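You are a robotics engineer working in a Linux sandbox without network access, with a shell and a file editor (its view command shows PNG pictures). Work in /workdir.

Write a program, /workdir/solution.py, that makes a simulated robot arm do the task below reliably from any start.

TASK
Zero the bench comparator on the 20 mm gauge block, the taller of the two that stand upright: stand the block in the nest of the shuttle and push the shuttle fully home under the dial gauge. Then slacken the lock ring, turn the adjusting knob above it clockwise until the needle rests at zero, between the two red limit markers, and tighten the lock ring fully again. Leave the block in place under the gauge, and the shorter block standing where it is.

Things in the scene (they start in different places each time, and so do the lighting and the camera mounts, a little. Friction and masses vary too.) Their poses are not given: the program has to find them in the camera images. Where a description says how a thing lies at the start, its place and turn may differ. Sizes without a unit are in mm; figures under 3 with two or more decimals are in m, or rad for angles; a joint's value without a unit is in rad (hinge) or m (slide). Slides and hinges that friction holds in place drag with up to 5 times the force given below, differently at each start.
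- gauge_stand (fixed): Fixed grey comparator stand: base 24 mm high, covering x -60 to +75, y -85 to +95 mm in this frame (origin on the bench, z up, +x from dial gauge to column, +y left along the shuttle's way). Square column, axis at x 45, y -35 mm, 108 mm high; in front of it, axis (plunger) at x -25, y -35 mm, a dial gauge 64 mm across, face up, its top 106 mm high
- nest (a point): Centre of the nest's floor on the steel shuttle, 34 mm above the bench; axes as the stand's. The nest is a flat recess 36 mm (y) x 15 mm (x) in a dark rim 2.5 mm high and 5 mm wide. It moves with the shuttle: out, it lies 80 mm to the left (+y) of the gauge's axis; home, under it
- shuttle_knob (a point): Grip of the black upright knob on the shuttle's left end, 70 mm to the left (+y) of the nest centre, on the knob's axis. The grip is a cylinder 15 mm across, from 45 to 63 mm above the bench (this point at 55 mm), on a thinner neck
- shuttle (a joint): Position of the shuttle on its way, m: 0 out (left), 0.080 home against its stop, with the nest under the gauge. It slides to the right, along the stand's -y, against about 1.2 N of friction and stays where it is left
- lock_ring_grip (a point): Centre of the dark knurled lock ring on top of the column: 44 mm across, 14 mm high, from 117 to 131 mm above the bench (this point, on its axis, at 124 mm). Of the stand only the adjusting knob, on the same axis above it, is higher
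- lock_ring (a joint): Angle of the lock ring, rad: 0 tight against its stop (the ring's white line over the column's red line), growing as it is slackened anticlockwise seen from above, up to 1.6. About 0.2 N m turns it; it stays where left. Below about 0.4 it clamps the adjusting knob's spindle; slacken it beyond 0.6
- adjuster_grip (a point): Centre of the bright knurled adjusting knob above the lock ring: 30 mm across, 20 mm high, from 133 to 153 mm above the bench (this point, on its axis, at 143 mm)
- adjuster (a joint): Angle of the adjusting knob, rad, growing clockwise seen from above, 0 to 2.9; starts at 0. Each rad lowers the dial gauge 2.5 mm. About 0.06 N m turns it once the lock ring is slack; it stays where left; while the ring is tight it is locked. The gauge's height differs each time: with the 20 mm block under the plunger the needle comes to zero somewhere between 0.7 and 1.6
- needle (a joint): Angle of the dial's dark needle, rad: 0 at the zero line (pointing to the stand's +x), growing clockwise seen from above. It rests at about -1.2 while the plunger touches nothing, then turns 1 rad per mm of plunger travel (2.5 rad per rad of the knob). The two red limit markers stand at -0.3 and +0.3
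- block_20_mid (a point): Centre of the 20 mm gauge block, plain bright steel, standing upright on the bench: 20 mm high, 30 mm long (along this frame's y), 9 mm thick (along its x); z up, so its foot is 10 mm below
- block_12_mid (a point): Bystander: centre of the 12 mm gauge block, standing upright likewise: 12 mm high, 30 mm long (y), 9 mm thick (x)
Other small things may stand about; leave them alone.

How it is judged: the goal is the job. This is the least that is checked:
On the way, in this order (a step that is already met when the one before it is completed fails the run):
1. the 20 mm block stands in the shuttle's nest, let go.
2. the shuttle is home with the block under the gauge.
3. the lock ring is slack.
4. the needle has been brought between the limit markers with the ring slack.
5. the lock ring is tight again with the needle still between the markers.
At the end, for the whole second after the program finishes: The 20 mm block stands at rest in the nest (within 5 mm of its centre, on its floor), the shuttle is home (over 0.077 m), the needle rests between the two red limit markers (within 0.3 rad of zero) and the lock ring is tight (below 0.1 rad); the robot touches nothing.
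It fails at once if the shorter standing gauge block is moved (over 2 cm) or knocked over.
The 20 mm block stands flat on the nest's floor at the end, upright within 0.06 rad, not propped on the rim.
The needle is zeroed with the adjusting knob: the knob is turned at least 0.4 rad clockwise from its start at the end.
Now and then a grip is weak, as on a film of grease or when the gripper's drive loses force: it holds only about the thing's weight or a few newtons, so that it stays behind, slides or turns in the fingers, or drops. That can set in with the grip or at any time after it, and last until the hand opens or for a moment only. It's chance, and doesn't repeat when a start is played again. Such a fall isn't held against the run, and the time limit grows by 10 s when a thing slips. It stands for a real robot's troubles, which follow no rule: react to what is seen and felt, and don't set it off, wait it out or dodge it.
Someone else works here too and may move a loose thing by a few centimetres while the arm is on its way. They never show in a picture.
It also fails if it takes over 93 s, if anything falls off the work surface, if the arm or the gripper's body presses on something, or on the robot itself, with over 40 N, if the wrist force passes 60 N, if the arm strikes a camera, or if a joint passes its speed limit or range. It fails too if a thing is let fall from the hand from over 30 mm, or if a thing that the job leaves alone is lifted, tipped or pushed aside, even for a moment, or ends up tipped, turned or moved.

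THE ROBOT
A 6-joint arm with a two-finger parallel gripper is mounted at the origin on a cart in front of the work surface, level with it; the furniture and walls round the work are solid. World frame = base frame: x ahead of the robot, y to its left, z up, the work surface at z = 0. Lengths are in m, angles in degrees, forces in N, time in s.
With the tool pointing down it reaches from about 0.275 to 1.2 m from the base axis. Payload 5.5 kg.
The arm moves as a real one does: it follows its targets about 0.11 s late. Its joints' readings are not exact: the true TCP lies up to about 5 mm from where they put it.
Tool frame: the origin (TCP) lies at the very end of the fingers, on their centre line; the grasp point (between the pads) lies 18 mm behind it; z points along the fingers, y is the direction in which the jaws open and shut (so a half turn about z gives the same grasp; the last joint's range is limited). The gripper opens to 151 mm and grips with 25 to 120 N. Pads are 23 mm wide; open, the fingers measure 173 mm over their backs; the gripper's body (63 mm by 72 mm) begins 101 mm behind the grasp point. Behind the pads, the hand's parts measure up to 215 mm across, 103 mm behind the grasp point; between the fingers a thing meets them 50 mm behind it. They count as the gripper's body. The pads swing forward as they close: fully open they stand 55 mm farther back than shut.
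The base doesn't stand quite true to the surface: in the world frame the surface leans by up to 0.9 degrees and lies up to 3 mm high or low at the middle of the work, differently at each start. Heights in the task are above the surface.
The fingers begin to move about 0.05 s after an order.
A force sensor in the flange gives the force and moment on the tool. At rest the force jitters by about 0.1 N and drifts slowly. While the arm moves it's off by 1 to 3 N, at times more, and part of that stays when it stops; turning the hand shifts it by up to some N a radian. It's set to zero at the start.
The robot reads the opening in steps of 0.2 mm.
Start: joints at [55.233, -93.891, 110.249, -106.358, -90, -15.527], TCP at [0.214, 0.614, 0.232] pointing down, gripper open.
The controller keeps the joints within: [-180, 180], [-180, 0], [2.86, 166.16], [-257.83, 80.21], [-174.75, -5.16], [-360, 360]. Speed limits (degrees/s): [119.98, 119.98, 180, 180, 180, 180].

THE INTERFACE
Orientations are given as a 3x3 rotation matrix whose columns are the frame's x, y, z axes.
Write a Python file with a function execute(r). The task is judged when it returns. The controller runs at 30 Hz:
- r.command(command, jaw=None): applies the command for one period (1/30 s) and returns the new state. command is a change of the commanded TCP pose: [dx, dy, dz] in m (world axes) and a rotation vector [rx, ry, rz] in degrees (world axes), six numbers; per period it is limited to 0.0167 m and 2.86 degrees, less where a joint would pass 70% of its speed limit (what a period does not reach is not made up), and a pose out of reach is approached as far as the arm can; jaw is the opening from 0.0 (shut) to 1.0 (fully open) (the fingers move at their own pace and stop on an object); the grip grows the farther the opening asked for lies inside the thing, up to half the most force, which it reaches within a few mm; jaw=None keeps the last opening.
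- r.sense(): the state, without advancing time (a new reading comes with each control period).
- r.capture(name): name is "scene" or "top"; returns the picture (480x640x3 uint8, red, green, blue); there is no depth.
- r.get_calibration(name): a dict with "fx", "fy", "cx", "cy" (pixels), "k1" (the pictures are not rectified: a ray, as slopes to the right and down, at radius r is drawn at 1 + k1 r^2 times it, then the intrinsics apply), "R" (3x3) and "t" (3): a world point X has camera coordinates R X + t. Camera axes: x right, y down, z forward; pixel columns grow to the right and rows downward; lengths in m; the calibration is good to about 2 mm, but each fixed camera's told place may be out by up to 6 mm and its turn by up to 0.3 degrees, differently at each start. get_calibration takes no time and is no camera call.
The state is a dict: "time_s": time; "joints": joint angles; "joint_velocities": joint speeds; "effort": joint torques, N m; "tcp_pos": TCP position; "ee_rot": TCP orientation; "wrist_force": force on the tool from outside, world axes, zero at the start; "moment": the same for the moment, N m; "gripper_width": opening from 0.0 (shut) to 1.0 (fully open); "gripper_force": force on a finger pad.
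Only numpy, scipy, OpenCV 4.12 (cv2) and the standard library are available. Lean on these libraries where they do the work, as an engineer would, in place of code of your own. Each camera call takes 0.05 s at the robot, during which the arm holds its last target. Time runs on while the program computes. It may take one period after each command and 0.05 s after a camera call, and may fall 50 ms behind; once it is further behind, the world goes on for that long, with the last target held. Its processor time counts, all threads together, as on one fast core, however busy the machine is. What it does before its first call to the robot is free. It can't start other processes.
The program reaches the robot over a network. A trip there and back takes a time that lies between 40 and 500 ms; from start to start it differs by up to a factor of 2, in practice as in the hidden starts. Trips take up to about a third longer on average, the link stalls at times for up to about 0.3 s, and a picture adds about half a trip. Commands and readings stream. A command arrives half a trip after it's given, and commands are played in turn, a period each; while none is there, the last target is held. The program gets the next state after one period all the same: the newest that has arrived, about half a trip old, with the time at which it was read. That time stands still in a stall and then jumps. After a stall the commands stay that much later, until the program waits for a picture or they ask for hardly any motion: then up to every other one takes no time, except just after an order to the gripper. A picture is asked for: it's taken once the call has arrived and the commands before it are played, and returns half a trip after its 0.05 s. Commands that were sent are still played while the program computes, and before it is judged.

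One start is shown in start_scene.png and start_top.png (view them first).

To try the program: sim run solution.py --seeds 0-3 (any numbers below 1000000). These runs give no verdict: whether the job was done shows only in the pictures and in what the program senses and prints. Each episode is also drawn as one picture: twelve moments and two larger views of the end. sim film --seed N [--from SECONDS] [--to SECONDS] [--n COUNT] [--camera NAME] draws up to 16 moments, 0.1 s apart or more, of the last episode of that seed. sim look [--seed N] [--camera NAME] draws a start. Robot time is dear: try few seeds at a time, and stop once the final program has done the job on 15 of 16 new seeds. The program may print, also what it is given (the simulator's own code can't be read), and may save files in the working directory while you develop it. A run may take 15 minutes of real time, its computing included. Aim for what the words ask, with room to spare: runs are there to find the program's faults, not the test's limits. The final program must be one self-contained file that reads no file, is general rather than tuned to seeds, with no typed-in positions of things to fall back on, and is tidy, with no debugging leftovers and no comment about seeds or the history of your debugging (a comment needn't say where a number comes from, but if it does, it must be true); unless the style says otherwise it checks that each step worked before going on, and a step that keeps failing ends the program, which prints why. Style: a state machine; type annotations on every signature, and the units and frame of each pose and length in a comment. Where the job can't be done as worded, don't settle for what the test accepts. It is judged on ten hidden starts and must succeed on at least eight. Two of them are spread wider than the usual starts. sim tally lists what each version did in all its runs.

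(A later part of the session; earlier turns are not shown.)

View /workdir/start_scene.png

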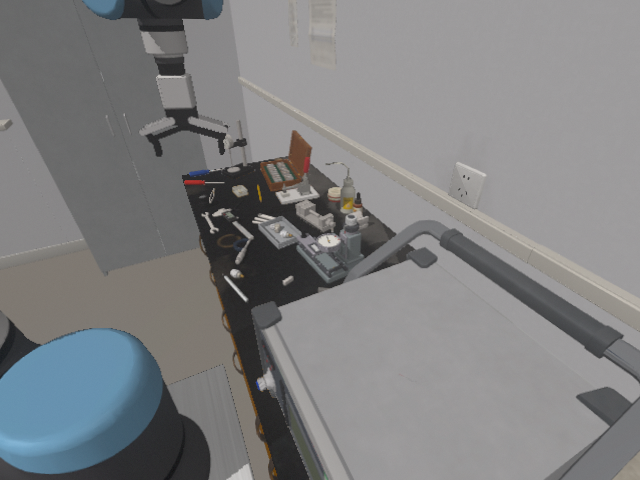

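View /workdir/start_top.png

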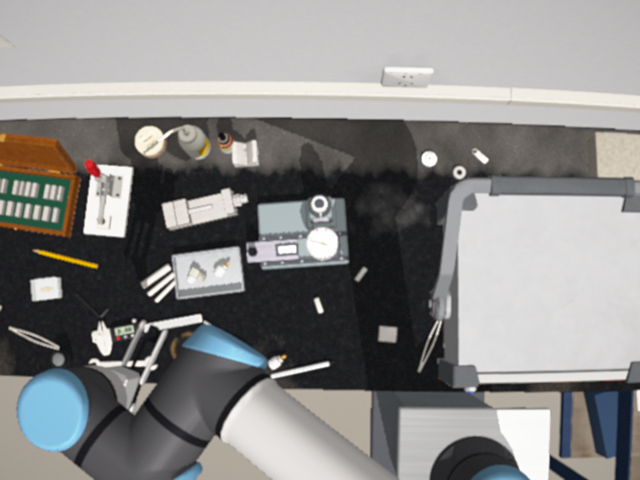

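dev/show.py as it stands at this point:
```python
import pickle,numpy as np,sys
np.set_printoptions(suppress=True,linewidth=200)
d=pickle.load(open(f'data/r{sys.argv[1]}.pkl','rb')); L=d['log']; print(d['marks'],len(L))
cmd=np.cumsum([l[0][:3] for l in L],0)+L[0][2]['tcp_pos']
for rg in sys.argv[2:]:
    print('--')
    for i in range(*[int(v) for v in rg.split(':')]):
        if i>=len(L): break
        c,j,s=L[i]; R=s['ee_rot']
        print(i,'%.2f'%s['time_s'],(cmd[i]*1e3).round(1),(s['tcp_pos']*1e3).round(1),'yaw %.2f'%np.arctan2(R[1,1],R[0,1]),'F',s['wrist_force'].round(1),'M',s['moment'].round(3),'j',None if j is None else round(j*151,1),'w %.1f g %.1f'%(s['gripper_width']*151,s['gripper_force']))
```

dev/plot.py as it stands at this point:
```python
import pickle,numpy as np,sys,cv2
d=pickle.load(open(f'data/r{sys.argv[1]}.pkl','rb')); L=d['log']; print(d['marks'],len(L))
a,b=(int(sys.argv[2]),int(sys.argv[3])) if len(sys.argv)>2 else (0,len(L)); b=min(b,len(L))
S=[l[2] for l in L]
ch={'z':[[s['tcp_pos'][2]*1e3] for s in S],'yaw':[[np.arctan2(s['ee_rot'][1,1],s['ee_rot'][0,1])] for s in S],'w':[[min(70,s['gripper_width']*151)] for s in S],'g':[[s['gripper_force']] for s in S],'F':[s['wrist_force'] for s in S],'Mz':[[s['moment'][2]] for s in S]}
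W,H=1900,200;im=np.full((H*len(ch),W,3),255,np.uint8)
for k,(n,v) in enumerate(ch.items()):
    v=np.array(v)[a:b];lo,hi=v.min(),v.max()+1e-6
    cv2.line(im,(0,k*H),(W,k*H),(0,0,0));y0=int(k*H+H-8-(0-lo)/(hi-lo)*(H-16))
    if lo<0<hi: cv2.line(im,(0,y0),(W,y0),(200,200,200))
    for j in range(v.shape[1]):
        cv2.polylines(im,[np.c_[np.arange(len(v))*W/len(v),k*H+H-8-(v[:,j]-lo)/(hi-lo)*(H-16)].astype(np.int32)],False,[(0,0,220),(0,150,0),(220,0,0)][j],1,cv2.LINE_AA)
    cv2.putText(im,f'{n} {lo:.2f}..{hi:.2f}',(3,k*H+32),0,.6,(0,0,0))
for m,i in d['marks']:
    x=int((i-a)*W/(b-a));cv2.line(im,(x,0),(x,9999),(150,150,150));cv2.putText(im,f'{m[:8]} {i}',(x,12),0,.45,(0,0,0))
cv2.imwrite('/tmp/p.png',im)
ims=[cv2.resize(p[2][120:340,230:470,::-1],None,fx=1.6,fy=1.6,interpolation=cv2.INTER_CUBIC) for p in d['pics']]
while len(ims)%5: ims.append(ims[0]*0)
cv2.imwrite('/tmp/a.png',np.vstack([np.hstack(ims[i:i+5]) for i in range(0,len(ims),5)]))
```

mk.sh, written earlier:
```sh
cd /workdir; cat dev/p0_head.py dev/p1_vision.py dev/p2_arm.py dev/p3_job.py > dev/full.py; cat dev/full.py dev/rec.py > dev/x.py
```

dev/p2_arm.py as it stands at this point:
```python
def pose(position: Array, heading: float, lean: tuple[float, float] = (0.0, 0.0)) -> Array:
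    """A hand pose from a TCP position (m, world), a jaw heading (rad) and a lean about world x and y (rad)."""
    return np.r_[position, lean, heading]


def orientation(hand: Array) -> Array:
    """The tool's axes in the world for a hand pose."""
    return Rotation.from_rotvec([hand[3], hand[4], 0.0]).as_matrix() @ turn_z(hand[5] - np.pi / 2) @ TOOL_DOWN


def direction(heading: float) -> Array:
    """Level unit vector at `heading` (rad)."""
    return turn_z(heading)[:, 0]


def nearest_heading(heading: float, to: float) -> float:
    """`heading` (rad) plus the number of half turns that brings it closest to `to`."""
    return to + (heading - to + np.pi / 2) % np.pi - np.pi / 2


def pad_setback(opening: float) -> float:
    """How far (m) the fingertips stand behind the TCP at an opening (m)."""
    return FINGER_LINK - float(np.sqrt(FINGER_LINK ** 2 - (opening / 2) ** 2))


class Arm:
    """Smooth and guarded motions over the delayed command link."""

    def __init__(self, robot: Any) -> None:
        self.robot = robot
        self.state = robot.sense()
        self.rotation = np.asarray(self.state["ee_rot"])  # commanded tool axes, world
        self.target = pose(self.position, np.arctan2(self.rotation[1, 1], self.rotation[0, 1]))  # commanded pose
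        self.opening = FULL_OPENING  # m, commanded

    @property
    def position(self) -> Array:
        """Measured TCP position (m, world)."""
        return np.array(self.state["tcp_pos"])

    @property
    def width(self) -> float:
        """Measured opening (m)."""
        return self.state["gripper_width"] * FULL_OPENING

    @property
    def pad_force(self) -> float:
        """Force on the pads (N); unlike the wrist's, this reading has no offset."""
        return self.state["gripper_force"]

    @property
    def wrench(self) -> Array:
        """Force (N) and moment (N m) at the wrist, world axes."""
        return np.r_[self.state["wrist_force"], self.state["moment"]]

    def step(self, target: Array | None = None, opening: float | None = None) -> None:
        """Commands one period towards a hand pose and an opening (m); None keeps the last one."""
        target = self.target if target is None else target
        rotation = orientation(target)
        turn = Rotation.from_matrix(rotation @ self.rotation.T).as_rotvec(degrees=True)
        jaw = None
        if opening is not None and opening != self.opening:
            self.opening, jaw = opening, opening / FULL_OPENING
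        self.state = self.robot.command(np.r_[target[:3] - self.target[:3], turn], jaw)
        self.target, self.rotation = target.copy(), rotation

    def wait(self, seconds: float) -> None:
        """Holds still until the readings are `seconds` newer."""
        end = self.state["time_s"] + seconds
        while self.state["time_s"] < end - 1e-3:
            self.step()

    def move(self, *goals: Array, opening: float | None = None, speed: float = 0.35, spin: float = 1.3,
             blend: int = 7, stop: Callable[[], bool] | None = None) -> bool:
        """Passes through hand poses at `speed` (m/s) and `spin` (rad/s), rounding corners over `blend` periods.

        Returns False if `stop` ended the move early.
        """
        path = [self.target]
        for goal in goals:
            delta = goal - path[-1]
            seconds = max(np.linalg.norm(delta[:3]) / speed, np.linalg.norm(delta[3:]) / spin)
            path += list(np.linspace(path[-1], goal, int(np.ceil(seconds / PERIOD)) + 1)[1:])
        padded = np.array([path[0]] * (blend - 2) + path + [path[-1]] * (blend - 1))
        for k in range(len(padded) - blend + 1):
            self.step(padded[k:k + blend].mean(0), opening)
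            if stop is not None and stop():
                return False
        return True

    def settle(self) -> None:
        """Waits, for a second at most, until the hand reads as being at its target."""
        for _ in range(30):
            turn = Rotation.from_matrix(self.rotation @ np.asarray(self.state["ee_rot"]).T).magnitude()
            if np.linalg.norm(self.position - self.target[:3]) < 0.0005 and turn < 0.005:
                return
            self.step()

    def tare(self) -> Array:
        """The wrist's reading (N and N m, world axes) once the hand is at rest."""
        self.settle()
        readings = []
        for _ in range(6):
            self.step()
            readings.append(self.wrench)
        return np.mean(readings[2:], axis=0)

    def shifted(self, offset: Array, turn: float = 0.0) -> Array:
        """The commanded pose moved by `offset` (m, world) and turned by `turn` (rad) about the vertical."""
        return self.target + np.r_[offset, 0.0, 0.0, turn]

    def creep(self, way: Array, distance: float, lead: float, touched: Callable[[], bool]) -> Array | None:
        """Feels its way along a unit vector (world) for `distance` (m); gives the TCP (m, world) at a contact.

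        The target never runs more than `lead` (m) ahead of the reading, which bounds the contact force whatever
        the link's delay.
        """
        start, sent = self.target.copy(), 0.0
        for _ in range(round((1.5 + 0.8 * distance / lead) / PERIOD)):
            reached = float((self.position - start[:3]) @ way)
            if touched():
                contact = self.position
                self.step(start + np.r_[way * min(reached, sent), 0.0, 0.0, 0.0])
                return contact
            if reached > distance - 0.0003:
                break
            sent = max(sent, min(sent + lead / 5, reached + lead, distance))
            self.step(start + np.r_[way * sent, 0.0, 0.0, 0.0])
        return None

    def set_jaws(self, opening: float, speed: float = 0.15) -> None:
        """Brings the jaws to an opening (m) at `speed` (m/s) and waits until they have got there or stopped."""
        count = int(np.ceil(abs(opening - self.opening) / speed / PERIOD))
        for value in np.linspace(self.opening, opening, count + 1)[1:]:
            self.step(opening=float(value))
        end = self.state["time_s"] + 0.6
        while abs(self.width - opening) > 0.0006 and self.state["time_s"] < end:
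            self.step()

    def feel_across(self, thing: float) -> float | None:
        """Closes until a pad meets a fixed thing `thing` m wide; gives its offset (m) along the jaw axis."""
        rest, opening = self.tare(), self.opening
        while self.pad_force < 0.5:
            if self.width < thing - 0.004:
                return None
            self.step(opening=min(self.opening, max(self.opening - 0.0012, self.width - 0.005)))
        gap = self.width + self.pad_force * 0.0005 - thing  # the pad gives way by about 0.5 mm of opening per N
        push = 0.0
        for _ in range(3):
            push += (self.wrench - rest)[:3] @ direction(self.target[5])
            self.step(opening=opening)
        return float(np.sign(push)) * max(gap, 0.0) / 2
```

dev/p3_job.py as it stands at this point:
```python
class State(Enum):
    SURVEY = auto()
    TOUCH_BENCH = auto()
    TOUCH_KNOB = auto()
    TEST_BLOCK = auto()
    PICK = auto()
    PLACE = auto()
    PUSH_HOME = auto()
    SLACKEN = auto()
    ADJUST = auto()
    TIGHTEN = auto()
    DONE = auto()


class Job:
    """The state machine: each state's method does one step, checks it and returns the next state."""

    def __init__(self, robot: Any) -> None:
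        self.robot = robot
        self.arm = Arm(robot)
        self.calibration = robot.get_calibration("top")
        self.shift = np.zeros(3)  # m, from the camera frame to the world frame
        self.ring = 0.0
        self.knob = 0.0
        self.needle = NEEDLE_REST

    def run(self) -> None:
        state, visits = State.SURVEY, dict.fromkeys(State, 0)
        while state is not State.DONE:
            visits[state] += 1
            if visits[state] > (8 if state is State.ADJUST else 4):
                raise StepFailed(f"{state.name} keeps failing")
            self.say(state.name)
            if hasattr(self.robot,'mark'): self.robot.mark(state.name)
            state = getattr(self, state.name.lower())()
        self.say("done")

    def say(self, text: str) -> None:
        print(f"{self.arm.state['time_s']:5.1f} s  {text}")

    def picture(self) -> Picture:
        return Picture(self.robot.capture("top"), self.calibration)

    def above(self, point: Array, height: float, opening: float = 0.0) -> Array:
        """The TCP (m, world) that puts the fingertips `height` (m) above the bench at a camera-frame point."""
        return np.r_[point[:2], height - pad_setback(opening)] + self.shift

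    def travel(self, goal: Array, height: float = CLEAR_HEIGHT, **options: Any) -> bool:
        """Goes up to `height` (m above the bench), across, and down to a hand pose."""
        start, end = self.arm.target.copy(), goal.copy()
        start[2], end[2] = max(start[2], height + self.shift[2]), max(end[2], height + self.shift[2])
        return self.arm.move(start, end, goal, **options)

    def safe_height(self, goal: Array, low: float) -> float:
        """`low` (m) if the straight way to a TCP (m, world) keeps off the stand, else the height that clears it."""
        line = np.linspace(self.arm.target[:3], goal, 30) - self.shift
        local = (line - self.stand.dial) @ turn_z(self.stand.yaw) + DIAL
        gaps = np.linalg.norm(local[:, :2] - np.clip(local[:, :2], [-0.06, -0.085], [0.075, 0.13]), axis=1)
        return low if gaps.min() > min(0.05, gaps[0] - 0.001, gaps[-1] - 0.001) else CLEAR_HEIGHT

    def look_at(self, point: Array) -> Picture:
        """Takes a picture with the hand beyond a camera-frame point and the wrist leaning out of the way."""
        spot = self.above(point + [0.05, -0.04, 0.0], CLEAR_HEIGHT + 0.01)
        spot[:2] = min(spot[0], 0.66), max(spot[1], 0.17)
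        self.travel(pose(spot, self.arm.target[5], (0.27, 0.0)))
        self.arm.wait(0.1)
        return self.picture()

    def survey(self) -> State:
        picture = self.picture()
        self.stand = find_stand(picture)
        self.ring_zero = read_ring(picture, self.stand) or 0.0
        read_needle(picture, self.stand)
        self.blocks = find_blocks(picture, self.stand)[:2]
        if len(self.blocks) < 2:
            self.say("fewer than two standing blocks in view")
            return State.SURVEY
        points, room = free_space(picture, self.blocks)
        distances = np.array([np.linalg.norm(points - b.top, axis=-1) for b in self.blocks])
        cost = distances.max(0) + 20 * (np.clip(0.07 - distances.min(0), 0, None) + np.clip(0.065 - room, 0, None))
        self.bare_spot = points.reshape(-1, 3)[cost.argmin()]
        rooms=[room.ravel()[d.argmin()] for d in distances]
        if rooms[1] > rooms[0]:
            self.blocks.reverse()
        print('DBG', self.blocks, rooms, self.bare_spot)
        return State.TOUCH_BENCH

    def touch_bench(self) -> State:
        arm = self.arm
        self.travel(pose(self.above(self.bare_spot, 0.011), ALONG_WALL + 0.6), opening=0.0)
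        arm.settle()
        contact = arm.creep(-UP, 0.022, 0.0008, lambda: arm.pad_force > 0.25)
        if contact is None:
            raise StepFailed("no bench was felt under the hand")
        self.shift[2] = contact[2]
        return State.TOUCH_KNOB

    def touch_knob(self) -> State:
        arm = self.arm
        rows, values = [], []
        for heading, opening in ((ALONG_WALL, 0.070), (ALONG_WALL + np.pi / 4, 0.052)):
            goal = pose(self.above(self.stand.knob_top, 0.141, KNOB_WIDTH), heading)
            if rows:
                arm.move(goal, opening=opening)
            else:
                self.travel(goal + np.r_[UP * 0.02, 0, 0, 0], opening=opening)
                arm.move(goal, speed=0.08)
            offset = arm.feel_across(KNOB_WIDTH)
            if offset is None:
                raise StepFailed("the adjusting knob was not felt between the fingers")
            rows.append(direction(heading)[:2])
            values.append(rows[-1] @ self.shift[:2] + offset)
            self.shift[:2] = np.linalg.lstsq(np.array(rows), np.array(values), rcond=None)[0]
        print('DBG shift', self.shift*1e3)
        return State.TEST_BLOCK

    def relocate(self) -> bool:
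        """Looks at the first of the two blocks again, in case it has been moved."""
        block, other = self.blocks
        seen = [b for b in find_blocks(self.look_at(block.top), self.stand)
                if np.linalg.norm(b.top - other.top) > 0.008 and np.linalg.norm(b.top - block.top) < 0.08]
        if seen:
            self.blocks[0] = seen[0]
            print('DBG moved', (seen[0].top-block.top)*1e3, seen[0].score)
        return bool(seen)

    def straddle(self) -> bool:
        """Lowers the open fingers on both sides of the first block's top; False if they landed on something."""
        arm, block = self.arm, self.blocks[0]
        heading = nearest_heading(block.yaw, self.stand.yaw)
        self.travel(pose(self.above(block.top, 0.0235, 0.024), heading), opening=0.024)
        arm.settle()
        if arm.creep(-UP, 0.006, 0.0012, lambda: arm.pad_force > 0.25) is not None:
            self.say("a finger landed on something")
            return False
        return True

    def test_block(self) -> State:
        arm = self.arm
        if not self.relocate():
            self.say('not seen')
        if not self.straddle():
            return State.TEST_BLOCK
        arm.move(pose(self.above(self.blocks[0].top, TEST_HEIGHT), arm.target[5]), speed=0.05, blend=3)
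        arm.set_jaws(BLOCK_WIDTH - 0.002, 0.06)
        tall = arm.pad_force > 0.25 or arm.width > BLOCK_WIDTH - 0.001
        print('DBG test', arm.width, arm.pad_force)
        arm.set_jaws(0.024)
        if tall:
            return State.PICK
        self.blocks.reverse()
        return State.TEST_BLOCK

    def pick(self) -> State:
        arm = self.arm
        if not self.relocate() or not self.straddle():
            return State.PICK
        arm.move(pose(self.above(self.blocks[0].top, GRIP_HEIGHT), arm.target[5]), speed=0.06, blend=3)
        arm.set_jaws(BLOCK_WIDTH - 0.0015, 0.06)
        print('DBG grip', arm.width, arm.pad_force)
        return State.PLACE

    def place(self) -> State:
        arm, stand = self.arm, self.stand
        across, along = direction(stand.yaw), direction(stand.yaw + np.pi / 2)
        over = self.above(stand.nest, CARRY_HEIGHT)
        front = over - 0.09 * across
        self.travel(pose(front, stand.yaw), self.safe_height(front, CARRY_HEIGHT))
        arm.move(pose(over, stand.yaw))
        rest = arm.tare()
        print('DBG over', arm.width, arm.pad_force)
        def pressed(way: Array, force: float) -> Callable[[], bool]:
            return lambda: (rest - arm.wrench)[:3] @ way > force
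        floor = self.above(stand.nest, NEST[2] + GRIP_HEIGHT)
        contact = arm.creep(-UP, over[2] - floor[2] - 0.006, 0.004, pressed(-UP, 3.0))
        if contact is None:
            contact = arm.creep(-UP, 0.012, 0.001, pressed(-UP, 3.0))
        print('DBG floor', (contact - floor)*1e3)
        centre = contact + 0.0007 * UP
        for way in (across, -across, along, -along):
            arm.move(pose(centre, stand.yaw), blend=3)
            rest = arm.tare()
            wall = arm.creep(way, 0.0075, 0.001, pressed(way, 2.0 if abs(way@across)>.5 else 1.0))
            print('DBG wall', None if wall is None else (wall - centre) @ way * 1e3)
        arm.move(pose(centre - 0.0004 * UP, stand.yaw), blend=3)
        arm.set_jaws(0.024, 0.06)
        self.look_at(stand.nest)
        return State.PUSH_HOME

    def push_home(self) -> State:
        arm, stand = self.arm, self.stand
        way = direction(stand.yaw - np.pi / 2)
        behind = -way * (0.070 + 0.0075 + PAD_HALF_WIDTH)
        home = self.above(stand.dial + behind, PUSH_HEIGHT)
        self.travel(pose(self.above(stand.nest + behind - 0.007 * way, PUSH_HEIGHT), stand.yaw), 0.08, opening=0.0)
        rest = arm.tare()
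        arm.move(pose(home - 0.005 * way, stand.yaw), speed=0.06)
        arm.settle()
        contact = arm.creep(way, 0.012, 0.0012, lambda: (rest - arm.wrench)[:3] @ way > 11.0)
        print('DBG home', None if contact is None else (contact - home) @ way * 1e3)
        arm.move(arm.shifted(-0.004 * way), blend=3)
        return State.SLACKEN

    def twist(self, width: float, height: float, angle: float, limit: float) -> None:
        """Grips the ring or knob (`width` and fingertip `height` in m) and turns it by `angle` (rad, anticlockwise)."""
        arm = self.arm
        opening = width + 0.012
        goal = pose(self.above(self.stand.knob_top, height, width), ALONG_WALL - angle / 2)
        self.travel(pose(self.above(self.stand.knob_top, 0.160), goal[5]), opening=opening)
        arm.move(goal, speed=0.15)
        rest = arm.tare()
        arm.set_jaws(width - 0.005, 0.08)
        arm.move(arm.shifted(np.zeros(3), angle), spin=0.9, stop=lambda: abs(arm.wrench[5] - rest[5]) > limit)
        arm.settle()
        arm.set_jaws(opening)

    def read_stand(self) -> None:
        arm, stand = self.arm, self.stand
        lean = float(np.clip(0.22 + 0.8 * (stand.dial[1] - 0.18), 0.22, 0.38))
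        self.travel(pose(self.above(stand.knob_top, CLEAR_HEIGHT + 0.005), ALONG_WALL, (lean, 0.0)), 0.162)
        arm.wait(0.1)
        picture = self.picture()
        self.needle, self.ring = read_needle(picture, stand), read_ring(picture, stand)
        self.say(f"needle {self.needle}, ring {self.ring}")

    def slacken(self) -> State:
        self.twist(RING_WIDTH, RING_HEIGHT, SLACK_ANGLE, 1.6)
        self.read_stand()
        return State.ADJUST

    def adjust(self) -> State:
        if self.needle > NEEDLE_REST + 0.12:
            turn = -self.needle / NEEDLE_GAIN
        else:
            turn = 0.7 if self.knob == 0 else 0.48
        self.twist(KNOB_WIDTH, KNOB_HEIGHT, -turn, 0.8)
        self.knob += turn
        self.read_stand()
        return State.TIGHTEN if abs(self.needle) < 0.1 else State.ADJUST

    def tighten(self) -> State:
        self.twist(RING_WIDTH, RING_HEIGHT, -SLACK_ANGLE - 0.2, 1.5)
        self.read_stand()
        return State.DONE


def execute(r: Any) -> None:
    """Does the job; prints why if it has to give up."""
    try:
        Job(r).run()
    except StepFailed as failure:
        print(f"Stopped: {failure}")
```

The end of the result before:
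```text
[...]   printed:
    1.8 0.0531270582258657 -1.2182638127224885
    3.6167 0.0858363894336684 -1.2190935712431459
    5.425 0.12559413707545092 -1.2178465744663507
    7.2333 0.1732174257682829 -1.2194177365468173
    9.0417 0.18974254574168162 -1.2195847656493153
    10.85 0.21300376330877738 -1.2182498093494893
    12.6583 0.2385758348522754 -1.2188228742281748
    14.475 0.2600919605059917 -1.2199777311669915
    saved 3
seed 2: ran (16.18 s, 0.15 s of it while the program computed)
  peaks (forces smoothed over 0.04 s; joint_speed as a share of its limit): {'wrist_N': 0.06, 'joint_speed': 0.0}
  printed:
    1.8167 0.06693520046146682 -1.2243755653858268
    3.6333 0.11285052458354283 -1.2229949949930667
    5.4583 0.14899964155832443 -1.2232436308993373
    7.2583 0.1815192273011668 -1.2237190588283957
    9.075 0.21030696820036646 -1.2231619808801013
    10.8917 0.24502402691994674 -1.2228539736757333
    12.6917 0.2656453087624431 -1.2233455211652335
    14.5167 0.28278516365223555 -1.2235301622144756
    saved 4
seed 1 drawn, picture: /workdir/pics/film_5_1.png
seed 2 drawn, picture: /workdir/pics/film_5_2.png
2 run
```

```bash
cd /workdir; python3 - <<'E'
s=open('dev/p2_arm.py').read()
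a=s.index("    def set_jaws"); b=s.index("    def feel_across")
s=s[:a]+'''    def hold(self, periods: int) -> None:
        """Queues a pause, so that the hand or the fingers catch up before the next command is played."""
        for _ in range(periods):
            self.step()

    def ramp_jaws(self, opening: float, speed: float = 0.15) -> None:
        """Orders an opening (m) at `speed` (m/s), without waiting for the readings to follow."""
        count = int(np.ceil(abs(opening - self.opening) / speed / PERIOD))
        for value in np.linspace(self.opening, opening, count + 1)[1:]:
            self.step(opening=float(value))
        self.hold(3)

    def pinch(self, thing: float, depth: float) -> bool:
        """Closes gently to `depth` (m) inside a loose thing `thing` m wide; True if it is there."""
        self.ramp_jaws(thing - depth, 0.06)
        end = self.state["time_s"] + 0.6
        while self.width > self.opening + 0.0003 and self.pad_force < 5.0 and self.state["time_s"] < end:
            self.step()
        return self.pad_force > 0.25 or self.width > thing - 0.001

'''+s[b:]
open('dev/p2_arm.py','w').write(s)

s=open('dev/p3_job.py').read()
s=s.replace("    PUSH_HOME = auto()","    SECURE_RING = auto()\n    PUSH_HOME = auto()")
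a=s.index("    def look_at"); b=s.index("    def survey")
s=s[:a]+'''    def look_at(self, point: Array, heading: float) -> Picture:
        """Takes a picture with the hand beyond a camera-frame point and the wrist leaning out of the way."""
        spot = self.above(point + [0.06, -0.06, 0.0], CLEAR_HEIGHT + 0.01)
        spot[:2] = min(spot[0], 0.66), max(spot[1], 0.17)
        self.arm.move(self.arm.shifted(UP * max(0.0, self.shift[2] + 0.16 - self.arm.target[2])), blend=3)
        self.travel(pose(spot, heading, (0.27, 0.0)), opening=0.024)
        self.arm.hold(2)
        return self.picture()

'''+s[b:]
a=s.index("    def relocate"); b=s.index("def execute")
s=s[:a]+'''    def relocate(self) -> bool:
        """Looks at the first of the two blocks again, in case it has been moved."""
        block, other = self.blocks
        picture = self.look_at(block.top, nearest_heading(block.yaw, ALONG_WALL))
        found = find_blocks(picture, self.stand)
        seen = [b for b in found
                if np.linalg.norm(b.top - other.top) > 0.008 and np.linalg.norm(b.top - block.top) < 0.08]
        print('DBG other', [np.round((b.top-other.top)*1e3,1) for b in found if np.linalg.norm(b.top - other.top) < 0.045])
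        if seen:
            self.blocks[0] = seen[0]
            print('DBG moved', ((seen[0].top-block.top)*1e3).round(1), seen[0].score)
        return bool(seen)

    def straddle(self) -> bool:
        """Lowers the open fingers on both sides of the first block's top; False if they landed on something."""
        arm, block = self.arm, self.blocks[0]
        heading = nearest_heading(block.yaw, arm.target[5])
        self.travel(pose(self.above(block.top, 0.0235, 0.024), heading), opening=0.024)
        arm.settle()
        if arm.creep(-UP, 0.006, 0.0012, lambda: arm.pad_force > 0.25) is not None:
            self.say("a finger landed on something")
            return False
        return True

    def test_block(self) -> State:
        arm = self.arm
        if not self.relocate():
            self.say('not seen')
        if not self.straddle():
            return State.TEST_BLOCK
        arm.move(pose(self.above(self.blocks[0].top, TEST_HEIGHT), arm.target[5]), speed=0.05, blend=3)
        tall = arm.pinch(BLOCK_WIDTH, 0.002)
        print('DBG test', arm.width, arm.pad_force)
        arm.ramp_jaws(0.020)
        if tall:
            return State.PICK
        self.blocks.reverse()
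        return State.TEST_BLOCK

    def pick(self) -> State:
        arm = self.arm
        arm.move(pose(self.above(self.blocks[0].top, GRIP_HEIGHT), arm.target[5]), speed=0.06, blend=3)
        arm.pinch(BLOCK_WIDTH, 0.002)
        print('DBG grip', arm.width, arm.pad_force)
        return State.PLACE

    def place(self) -> State:
        arm, stand = self.arm, self.stand
        across, along = direction(stand.yaw), direction(stand.yaw + np.pi / 2)
        heading = nearest_heading(stand.yaw, arm.target[5])
        over = self.above(stand.nest, CARRY_HEIGHT)
        front = over - 0.09 * across
        self.travel(pose(front, heading), self.safe_height(front, CARRY_HEIGHT))
        arm.move(pose(over, heading))
        rest = arm.tare()
        print('DBG over', arm.width, arm.pad_force)
        if arm.pad_force < 0.2:
            self.look_at(stand.nest, ALONG_WALL); self.read_stand()
            raise StepFailed('lost')
        def pressed(way: Array, force: float) -> Callable[[], bool]:
            return lambda: (rest - arm.wrench)[:3] @ way > force
        floor = self.above(stand.nest, NEST[2] + GRIP_HEIGHT)
        contact = arm.creep(-UP, over[2] - floor[2] - 0.005, 0.005, pressed(-UP, 3.0))
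        if contact is None:
            contact = arm.creep(-UP, 0.012, 0.0012, pressed(-UP, 3.0))
        print('DBG floor', (contact - floor)[2]*1e3)
        centre = contact + 0.0008 * UP
        arm.move(pose(centre, heading), blend=3)
        rest = arm.tare()
        for way in (across, along):
            arm.move(pose(centre, heading), blend=3)
            wall = arm.creep(way, 0.0075, 0.0015, pressed(way, 2.0 if abs(way@across)>.5 else 1.0))
            print('DBG wall', None if wall is None else (wall - centre) @ way * 1e3)
        arm.move(pose(centre - 0.0005 * UP, heading), blend=3)
        arm.hold(3)
        arm.ramp_jaws(0.020, 0.06)
        self.read_stand()
        return State.SECURE_RING

    def secure_ring(self) -> State:
        self.twist(RING_WIDTH, RING_HEIGHT, -self.ring - 0.25, 1.4)
        return State.PUSH_HOME

    def push_home(self) -> State:
        arm, stand = self.arm, self.stand
        heading = stand.yaw - np.pi / 2
        way = direction(heading)
        behind = -way * (0.070 + 0.0075 + 0.011)
        home = self.above(stand.dial + behind, PUSH_HEIGHT)
        arm.move(pose(self.above(stand.knob_top, 0.160), arm.target[5]), blend=3)
        self.travel(pose(self.above(stand.nest + behind - 0.009 * way, PUSH_HEIGHT), heading), opening=0.0)
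        rest = arm.tare()
        arm.move(pose(home - 0.005 * way, heading), speed=0.07)
        arm.settle()
        contact = arm.creep(way, 0.012, 0.002, lambda: (rest - arm.wrench)[:3] @ way > 11.0)
        print('DBG home', None if contact is None else (contact - home) @ way * 1e3)
        arm.move(arm.shifted(-0.004 * way), blend=3)
        return State.SLACKEN

    def twist(self, width: float, height: float, angle: float, limit: float) -> float:
        """Grips the ring or knob (`width` and fingertip `height` in m) and turns it by `angle` (rad, anticlockwise)."""
        arm = self.arm
        opening = width + 0.012
        goal = pose(self.above(self.stand.knob_top, height, width), ALONG_WALL - angle / 2)
        self.travel(pose(self.above(self.stand.knob_top, 0.160), goal[5]), 0.17, opening=opening)
        arm.move(goal, speed=0.2, blend=4)
        arm.hold(2)
        rest = arm.wrench[5]
        arm.ramp_jaws(width - 0.005, 0.1)
        torques = []
        def stopped() -> bool:
            torques.append(np.sign(angle) * (rest - arm.wrench[5]))
            return torques[-1] > limit
        arm.move(arm.shifted(np.zeros(3), angle), spin=1.0, blend=5, stop=stopped)
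        for _ in range(5):
            arm.step(); stopped()
        print('DBG twist', round(angle,2), np.round(np.percentile(torques,[50,100]),2), round(arm.pad_force))
        arm.ramp_jaws(opening)
        return max(torques)

    def read_stand(self) -> None:
        arm, stand = self.arm, self.stand
        lean = float(np.clip(0.22 + 0.8 * (stand.dial[1] - 0.18), 0.22, 0.38))
        self.travel(pose(self.above(stand.knob_top, CLEAR_HEIGHT + 0.005), ALONG_WALL, (lean, 0.0)), 0.165)
        arm.hold(2)
        picture = self.picture()
        self.needle, self.ring = read_needle(picture, stand), read_ring(picture, stand)
        self.say(f"needle {self.needle}, ring {self.ring}")

    def slacken(self) -> State:
        self.twist(RING_WIDTH, RING_HEIGHT, 0.75, 1.4)
        self.read_stand()
        self.gain = 1.6
        return State.ADJUST

    def adjust(self) -> State:
        before = self.needle
        touching = before > NEEDLE_REST + 0.1
        if touching:
            turn = -before / self.gain
        else:
            turn = 0.8 if self.knob == 0 else 0.55
        self.twist(KNOB_WIDTH, KNOB_HEIGHT, -turn, 0.8)
        self.knob += turn
        self.read_stand()
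        if touching:
            self.gain = float(np.clip((self.needle - before) / turn, 1.2, 2.5))
            print('DBG gain', (self.needle - before) / turn, self.knob)
        return State.TIGHTEN if abs(self.needle) < 0.1 else State.ADJUST

    def tighten(self) -> State:
        self.twist(RING_WIDTH, RING_HEIGHT, -(self.ring or 1.2) - 0.25, 1.4)
        self.say('released')
        self.read_stand()
        for _ in range(2):
            self.arm.wait(1.5); self.read_stand()
        return State.DONE


'''+s[b:]
open('dev/p3_job.py','w').write(s)
E
sh dev/mk.sh; sim run dev/x.py --seeds 2-4 | grep -v "DBG needle\|DBG ring"
```

```text
seed 2: stopped at 44.78 s: the force at the wrist passed 60 N (44.78 s, 0.53 s of it while the program computed)
  peaks (forces smoothed over 0.04 s; joint_speed as a share of its limit): {'wrist_N': 61.18, 'joint_speed': 0.63}; upsets: ['block_20 was moved 19 mm at 1.7 s']
  printed:
      0.0 s  SURVEY
    DBG [ 0.964  0.968  0.966 -0.231] [ 0.2 -1.5  0. ] [ -1.4 -74.8  70. ] [-1.4 67.7 21. ]
    DBG [Block(top=array([0.38742231, 0.25614558, 0.016     ]), yaw=np.float64(-1.451930628409584), score=0.9572954124920862), Block(top=array([0.45425914, 0.35278609, 0.016     ]), yaw=np.float64(-2.8859024002608624), score=0.9482311098822181)] [np.float32(0.0815876), np.float32(0.07430079)] [0.388 0.328 0.016]
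      0.0 s  TOUCH_BENCH
      6.8 s  TOUCH_KNOB
    DBG shift [-2.35970308 -4.76968772  0.43068798]
     13.5 s  TEST_BLOCK
    DBG other [array([16.6, -8.9,  0. ])]
    DBG moved [-0. -0.  0.] 0.9569840742030323
    DBG test 0.0070813793103448285 0.0
     18.9 s  TEST_BLOCK
    DBG other [array([0., 0., 0.])]
    DBG moved [16.6 -8.9  0. ] 0.944157618011483
    DBG test 0.007745258620689656 12.711217850446701
     25.8 s  PICK
    DBG grip 0.007745258620689656 15.997180938720703
     26.4 s  PLACE
    DBG over 0.00752396551724138 18.492497205734253
    DBG floor 0.07671760908489755
    DBG wall 2.9624548234712735
    DBG wall 3.4075565301684922
     36.0 s  needle -1.2276264700215835, ring 0.597436429495642
     36.0 s  SECURE_RING
    DBG twist -0.85 [0.29 0.37] 59
     39.0 s  PUSH_HOME
    DBG home -0.6935237925639385
     44.4 s  SLACKEN
    saved 6
seed 3: stopped at 43.73 s: the force at the wrist passed 60 N (43.73 s, 0.61 s of it while the program computed)
  peaks (forces smoothed over 0.04 s; joint_speed as a share of its limit): {'wrist_N': 61.28, 'joint_speed': 0.69}; upsets: ['block_20 was moved 25 mm at 1.1 s']
  printed:
      0.0 s  SURVEY
    DBG [0.948 0.922 0.983 0.067] [-0.5 -1.   0. ] [ -1.8 -68.3  70. ] [-1.8 68.8 21. ]
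    DBG [Block(top=array([0.41064865, 0.21690405, 0.016     ]), yaw=np.float64(-1.0599823987342836), score=0.9593522600520318), Block(top=array([0.2886576 , 0.32782745, 0.016     ]), yaw=np.float64(-2.703742298447951), score=0.9167479053845415)] [np.float32(0.09233179), np.float32(0.048331793)] [0.348 0.27  0.016]
      0.0 s  TOUCH_BENCH
      7.8 s  TOUCH_KNOB
    DBG shift [ 3.21166871  1.73623649 -3.1659623 ]
     14.5 s  TEST_BLOCK
    DBG other [array([-14.1,  23.6,   0. ])]
    DBG moved [0. 0. 0.] 0.9589646386994498
    DBG test 0.0070813793103448285 0.0
     19.5 s  TEST_BLOCK
    DBG other []
    DBG moved [-14.1  23.6   0. ] 0.9578422898931673
    DBG test 0.00796655172413793 9.364356100559235
     30.3 s  PICK
    DBG grip 0.00796655172413793 13.072393834590912
     31.0 s  PLACE
    DBG over 0.00752396551724138 17.650064527988434
    DBG floor 4.794400577907962
    DBG wall 1.4284619346664567
    DBG wall -3.826199824691976
     42.0 s  needle -1.2314857656641478, ring 0.6734644830496865
     42.0 s  SECURE_RING
    saved 5
seed 4: stopped at 45.23 s: the force at the wrist passed 60 N (45.23 s, 0.77 s of it while the program computed)
  peaks (forces smoothed over 0.04 s; joint_speed as a share of its limit): {'wrist_N': 62.61, 'joint_speed': 0.64}
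  printed:
      0.0 s  SURVEY
    DBG [ 0.961  0.987  0.984 -0.242] [ 0.3 -0.8  0. ] [ -0.4 -67.8  70. ] [-0.4 67.6 21. ]
    DBG [Block(top=array([0.3274018 , 0.31143275, 0.016     ]), yaw=np.float64(-1.735341467844243), score=0.9658589553565308), Block(top=array([0.48971336, 0.18746921, 0.016     ]), yaw=np.float64(2.79116999366799), score=0.9453870909820971)] [np.float32(0.08800001), np.float32(0.0347876)] [0.39  0.226 0.016]
      0.0 s  TOUCH_BENCH
      5.6 s  TOUCH_KNOB
    DBG shift [ 9.31020775 -4.0839543   4.65762509]
     11.6 s  TEST_BLOCK
    DBG other [array([0., 0., 0.])]
    DBG moved [ 0.  -0.1  0. ] 0.9617019092052974
    DBG test 0.0070813793103448285 0.0
     18.1 s  TEST_BLOCK
    DBG other [array([-0.,  0.,  0.])]
    DBG moved [-0.  0.  0.] 0.9451696549697987
    DBG test 0.00752396551724138 13.15597951412201
     25.1 s  PICK
    DBG grip 0.007745258620689656 16.792370080947876
     25.8 s  PLACE
    DBG over 0.00752396551724138 17.940478026866913
    DBG floor -0.09589579077539517
    DBG wall 1.2182276162223429
    DBG wall -1.4033492109815078
     36.2 s  needle -1.2248361442860813, ring 0.6030595438079819
     36.2 s  SECURE_RING
    DBG twist -0.85 [0.33 2.06] 58
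     39.2 s  PUSH_HOME
    DBG home 0.4900515369884621
     44.9 s  SLACKEN
    saved 7
seed 2 drawn, picture: /workdir/pics/film_8_2.png
seed 3 drawn, picture: /workdir/pics/film_8_3.png
seed 4 drawn, picture: /workdir/pics/film_8_4.png
3 run
```

```bash
cd /workdir; for k in 5 6 7; do n=$(python3 -c "import pickle;print(len(pickle.load(open('data/r$k.pkl','rb'))['log']))"); python3 dev/show.py $k $((n-42)):$n:3; done; python3 dev/plot.py 5
```

View /tmp/p.png

View /tmp/a.png

```text
[('SURVEY', 0), ('TOUCH_BENCH', 0), ('TOUCH_KNOB', 218), ('TEST_BLOCK', 421), ('TEST_BLOCK', 558), ('PICK', 871), ('PLACE', 891), ('SECURE_RING', 1222)] 1263
--
1221 42.04 [622.8 294.9 176.8] [620.7 295.9 176. ] yaw -1.70 F [ 0.3 -3.1  0.2] M [-1.043 -0.099 -0.041] j None w 19.9 g 0.0
1224 42.38 [622.8 294.9 176.2] [626.3 290.9 177.2] yaw -1.57 F [ 0.3 -1.8 -0.8] M [-1.021 -0.021 -0.012] j None w 19.9 g 0.0
1227 42.48 [622.8 294.9 174.5] [626.3 291.  177.2] yaw -1.57 F [ 0.4 -2.1 -0.6] M [-1.069 -0.02  -0.023] j None w 21.5 g 0.0
1230 42.58 [622.8 294.9 172.2] [626.3 290.8 176.7] yaw -1.55 F [ 0.4 -2.8 -0.2] M [-1.127 -0.04  -0.025] j None w 37.0 g 0.0
1233 42.69 [622.8 294.9 169.9] [626.3 290.7 175.2] yaw -1.49 F [-0.4 -3.1  0.4] M [-1.039 -0.035 -0.03 ] j None w 54.4 g 0.0
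1236 42.78 [622.8 294.9 165.1] [626.2 290.7 173.4] yaw -1.40 F [ 0.8 -2.6  0.1] M [-0.72  -0.043 -0.027] j None w 56.0 g 0.0
1239 42.88 [622.8 294.9 159.8] [626.2 290.8 171.1] yaw -1.30 F [ 0.9 -1.4 -0.1] M [-0.454 -0.038 -0.026] j None w 56.0 g 0.0
1242 42.98 [622.8 294.9 155.2] [626.4 291.1 167.7] yaw -1.20 F [ 0.3 -0.9  0.5] M [-0.095 -0.055 -0.017] j None w 56.0 g 0.0
1245 43.08 [622.8 294.9 140.7] [626.3 291.3 162.6] yaw -1.14 F [ 0.2  0.4 -0.6] M [ 0.1   -0.045 -0.005] j None w 56.0 g 0.0
1248 43.18 [622.8 294.9 121.4] [626.3 291.3 157.6] yaw -1.12 F [ 1.  -0.4  1.8] M [ 0.032 -0.022 -0.004] j None w 56.0 g 0.0
1251 43.28 [622.8 294.9 111.7] [626.7 291.3 147.9] yaw -1.11 F [ 1.2 -0.8  1.9] M [-0.018 -0.05  -0.014] j None w 56.0 g 0.0
1254 43.38 [622.8 294.9 111.7] [626.6 291.1 130.4] yaw -1.11 F [-1.  -1.6 -0.8] M [-0.04  -0.044 -0.022] j 53.2 w 56.0 g 0.0
1257 43.48 [622.8 294.9 111.7] [625.9 290.9 116.1] yaw -1.11 F [ 0.3 -1.3 -2.4] M [-0.046 -0.039 -0.003] j 44.7 w 56.0 g 0.0
1260 43.58 [622.8 294.9 111.7] [625.8 291.  112.3] yaw -1.11 F [-6.   6.3  9.3] M [3.334 2.882 0.011] j None w 52.9 g 5.3
[('SURVEY', 0), ('TOUCH_BENCH', 0), ('TOUCH_KNOB', 188), ('TEST_BLOCK', 389), ('TEST_BLOCK', 539), ('PICK', 731), ('PLACE', 751), ('SECURE_RING', 1038), ('PUSH_HOME', 1120), ('SLACKEN', 1282)] 1289
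--
1247 43.31 [555.1 317.9  47.4] [555.7 318.4  47.4] yaw -1.80 F [-2.3  0.1 -2. ] M [ 0.532 -0.185 -0.034] j None w -0.0 g 0.7
1250 43.41 [554.8 316.7  47.4] [555.6 318.4  47.4] yaw -1.80 F [-2.1  0.4 -1.8] M [ 0.556 -0.172 -0.034] j None w -0.0 g 0.7
1253 43.51 [554.8 316.4  47.4] [555.6 318.1  47.4] yaw -1.80 F [-2.1  0.5 -1.6] M [ 0.601 -0.181 -0.034] j None w -0.0 g 0.7
1256 43.62 [554.6 315.8  47.4] [555.3 317.1  47.4] yaw -1.80 F [-2.3  0.5 -1.5] M [ 0.565 -0.159 -0.035] j None w -0.0 g 0.7
1259 43.71 [554.4 314.7  47.4] [555.1 316.4  47.4] yaw -1.80 F [-2.4  0.5 -1.5] M [ 0.543 -0.133 -0.025] j None w -0.0 g 0.7
1262 43.80 [554.3 314.2  47.4] [555.  316.   47.4] yaw -1.80 F [-2.1  0.8 -1.6] M [ 0.581 -0.124 -0.044] j None w -0.0 g 0.7
1265 43.80 [554.2 314.1  47.4] [555.  316.   47.4] yaw -1.80 F [-2.1  0.8 -1.6] M [ 0.581 -0.124 -0.044] j None w -0.0 g 0.7
1268 44.01 [554.2 314.1  47.4] [554.7 314.7  47.4] yaw -1.80 F [-0.9  4.7 -4.4] M [ 2.358 -0.72  -0.035] j None w -0.0 g 3.1
1271 44.11 [554.  312.9  47.4] [554.7 314.6  47.5] yaw -1.80 F [-0.6  5.7 -4.6] M [ 2.58  -0.818 -0.03 ] j None w -0.0 g 3.4
1274 44.21 [553.9 312.7  47.4] [554.7 314.5  47.5] yaw -1.80 F [ 0.1  7.5 -5.8] M [ 3.431 -1.084 -0.027] j None w -0.0 g 4.5
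1277 44.31 [553.9 312.6  47.4] [554.6 314.4  47.5] yaw -1.80 F [ 0.6  9.7 -6.5] M [ 4.257 -1.353 -0.035] j None w -0.0 g 5.6
1280 44.41 [554.9 317.1  47.4] [554.6 314.1  47.6] yaw -1.80 F [ 2.8 16.7 -9.9] M [ 6.964 -2.293 -0.045] j None w 0.0 g 9.2
1283 44.51 [555.2 318.4  52.2] [554.5 314.   47.6] yaw -1.80 F [  4.1  18.8 -11.6] M [ 7.944 -2.741 -0.033] j None w 0.0 g 10.6
1286 44.61 [555.2 318.4  71.4] [554.8 315.2  47.4] yaw -1.80 F [-2.9 -1.  -1. ] M [ 0.134 -0.001 -0.046] j None w -0.0 g 0.3
[('SURVEY', 0), ('TOUCH_BENCH', 0), ('TOUCH_KNOB', 151), ('TEST_BLOCK', 330), ('TEST_BLOCK', 510), ('PICK', 709), ('PLACE', 729), ('SECURE_RING', 1041), ('PUSH_HOME', 1124), ('SLACKEN', 1294)] 1301
--
1259 43.77 [507.1 405.5  51.7] [508.6 404.1  52. ] yaw -1.81 F [-0.7  9.4  1.2] M [ 1.399  0.625 -0.103] j None w -0.0 g 1.4
1262 43.87 [507.1 405.5  51.7] [508.6 404.1  52. ] yaw -1.81 F [-0.6  9.3  1.2] M [ 1.379  0.609 -0.088] j None w -0.0 g 1.4
1265 43.96 [507.1 405.5  51.7] [508.6 404.1  52. ] yaw -1.81 F [-0.7  9.4  1.3] M [ 1.379  0.616 -0.087] j None w -0.0 g 1.4
1268 44.05 [507.  405.1  51.7] [508.6 404.1  52. ] yaw -1.81 F [-0.7  9.5  1.3] M [ 1.388  0.613 -0.091] j None w -0.0 g 1.4
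1271 44.17 [506.7 403.9  51.7] [508.6 404.1  52. ] yaw -1.81 F [-0.5  9.4  1.4] M [ 1.398  0.626 -0.102] j None w -0.0 g 1.4
1274 44.27 [506.4 402.8  51.7] [508.6 404.   52. ] yaw -1.81 F [-0.9  9.7  1.1] M [ 1.449  0.637 -0.104] j None w -0.0 g 1.4
1277 44.36 [506.2 402.1  51.7] [508.4 403.3  52. ] yaw -1.81 F [-0.6  9.6  1.3] M [ 1.428  0.571 -0.099] j None w -0.0 g 1.4
1280 44.46 [506.  401.   51.7] [508.2 402.2  52. ] yaw -1.81 F [-0.5  9.4  0.9] M [ 1.405  0.562 -0.098] j None w -0.0 g 1.4
1283 44.57 [505.7 400.   51.7] [507.9 401.2  52. ] yaw -1.81 F [-0.7  9.5  1.6] M [ 1.4    0.607 -0.095] j None w -0.0 g 1.4
1286 44.67 [505.5 399.1  51.7] [507.7 400.3  52. ] yaw -1.81 F [-0.3  9.5  1.4] M [ 1.436  0.635 -0.087] j None w -0.0 g 1.4
1289 44.77 [505.3 398.3  51.7] [507.5 399.7  52.1] yaw -1.81 F [ 1.6 17.4 -2.2] M [ 4.651 -0.178 -0.127] j None w -0.0 g 5.6
1292 44.86 [506.4 402.7  51.7] [507.4 399.4  52.2] yaw -1.81 F [ 3.7 24.2 -6.5] M [ 7.26  -1.121 -0.136] j None w 0.0 g 9.1
1295 44.97 [506.7 404.   56.5] [507.3 399.1  52.3] yaw -1.81 F [  6.1  30.9 -11. ] M [ 9.977 -2.128 -0.18 ] j None w 0.0 g 12.8
1298 45.07 [506.7 404.   75.6] [507.6 400.1  52.1] yaw -1.81 F [-0.2 10.9 -1.1] M [ 2.031  0.315 -0.101] j None w -0.0 g 2.3
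[('SURVEY', 0), ('TOUCH_BENCH', 0), ('TOUCH_KNOB', 218), ('TEST_BLOCK', 421), ('TEST_BLOCK', 558), ('PICK', 871), ('PLACE', 891), ('SECURE_RING', 1222)] 1263
```

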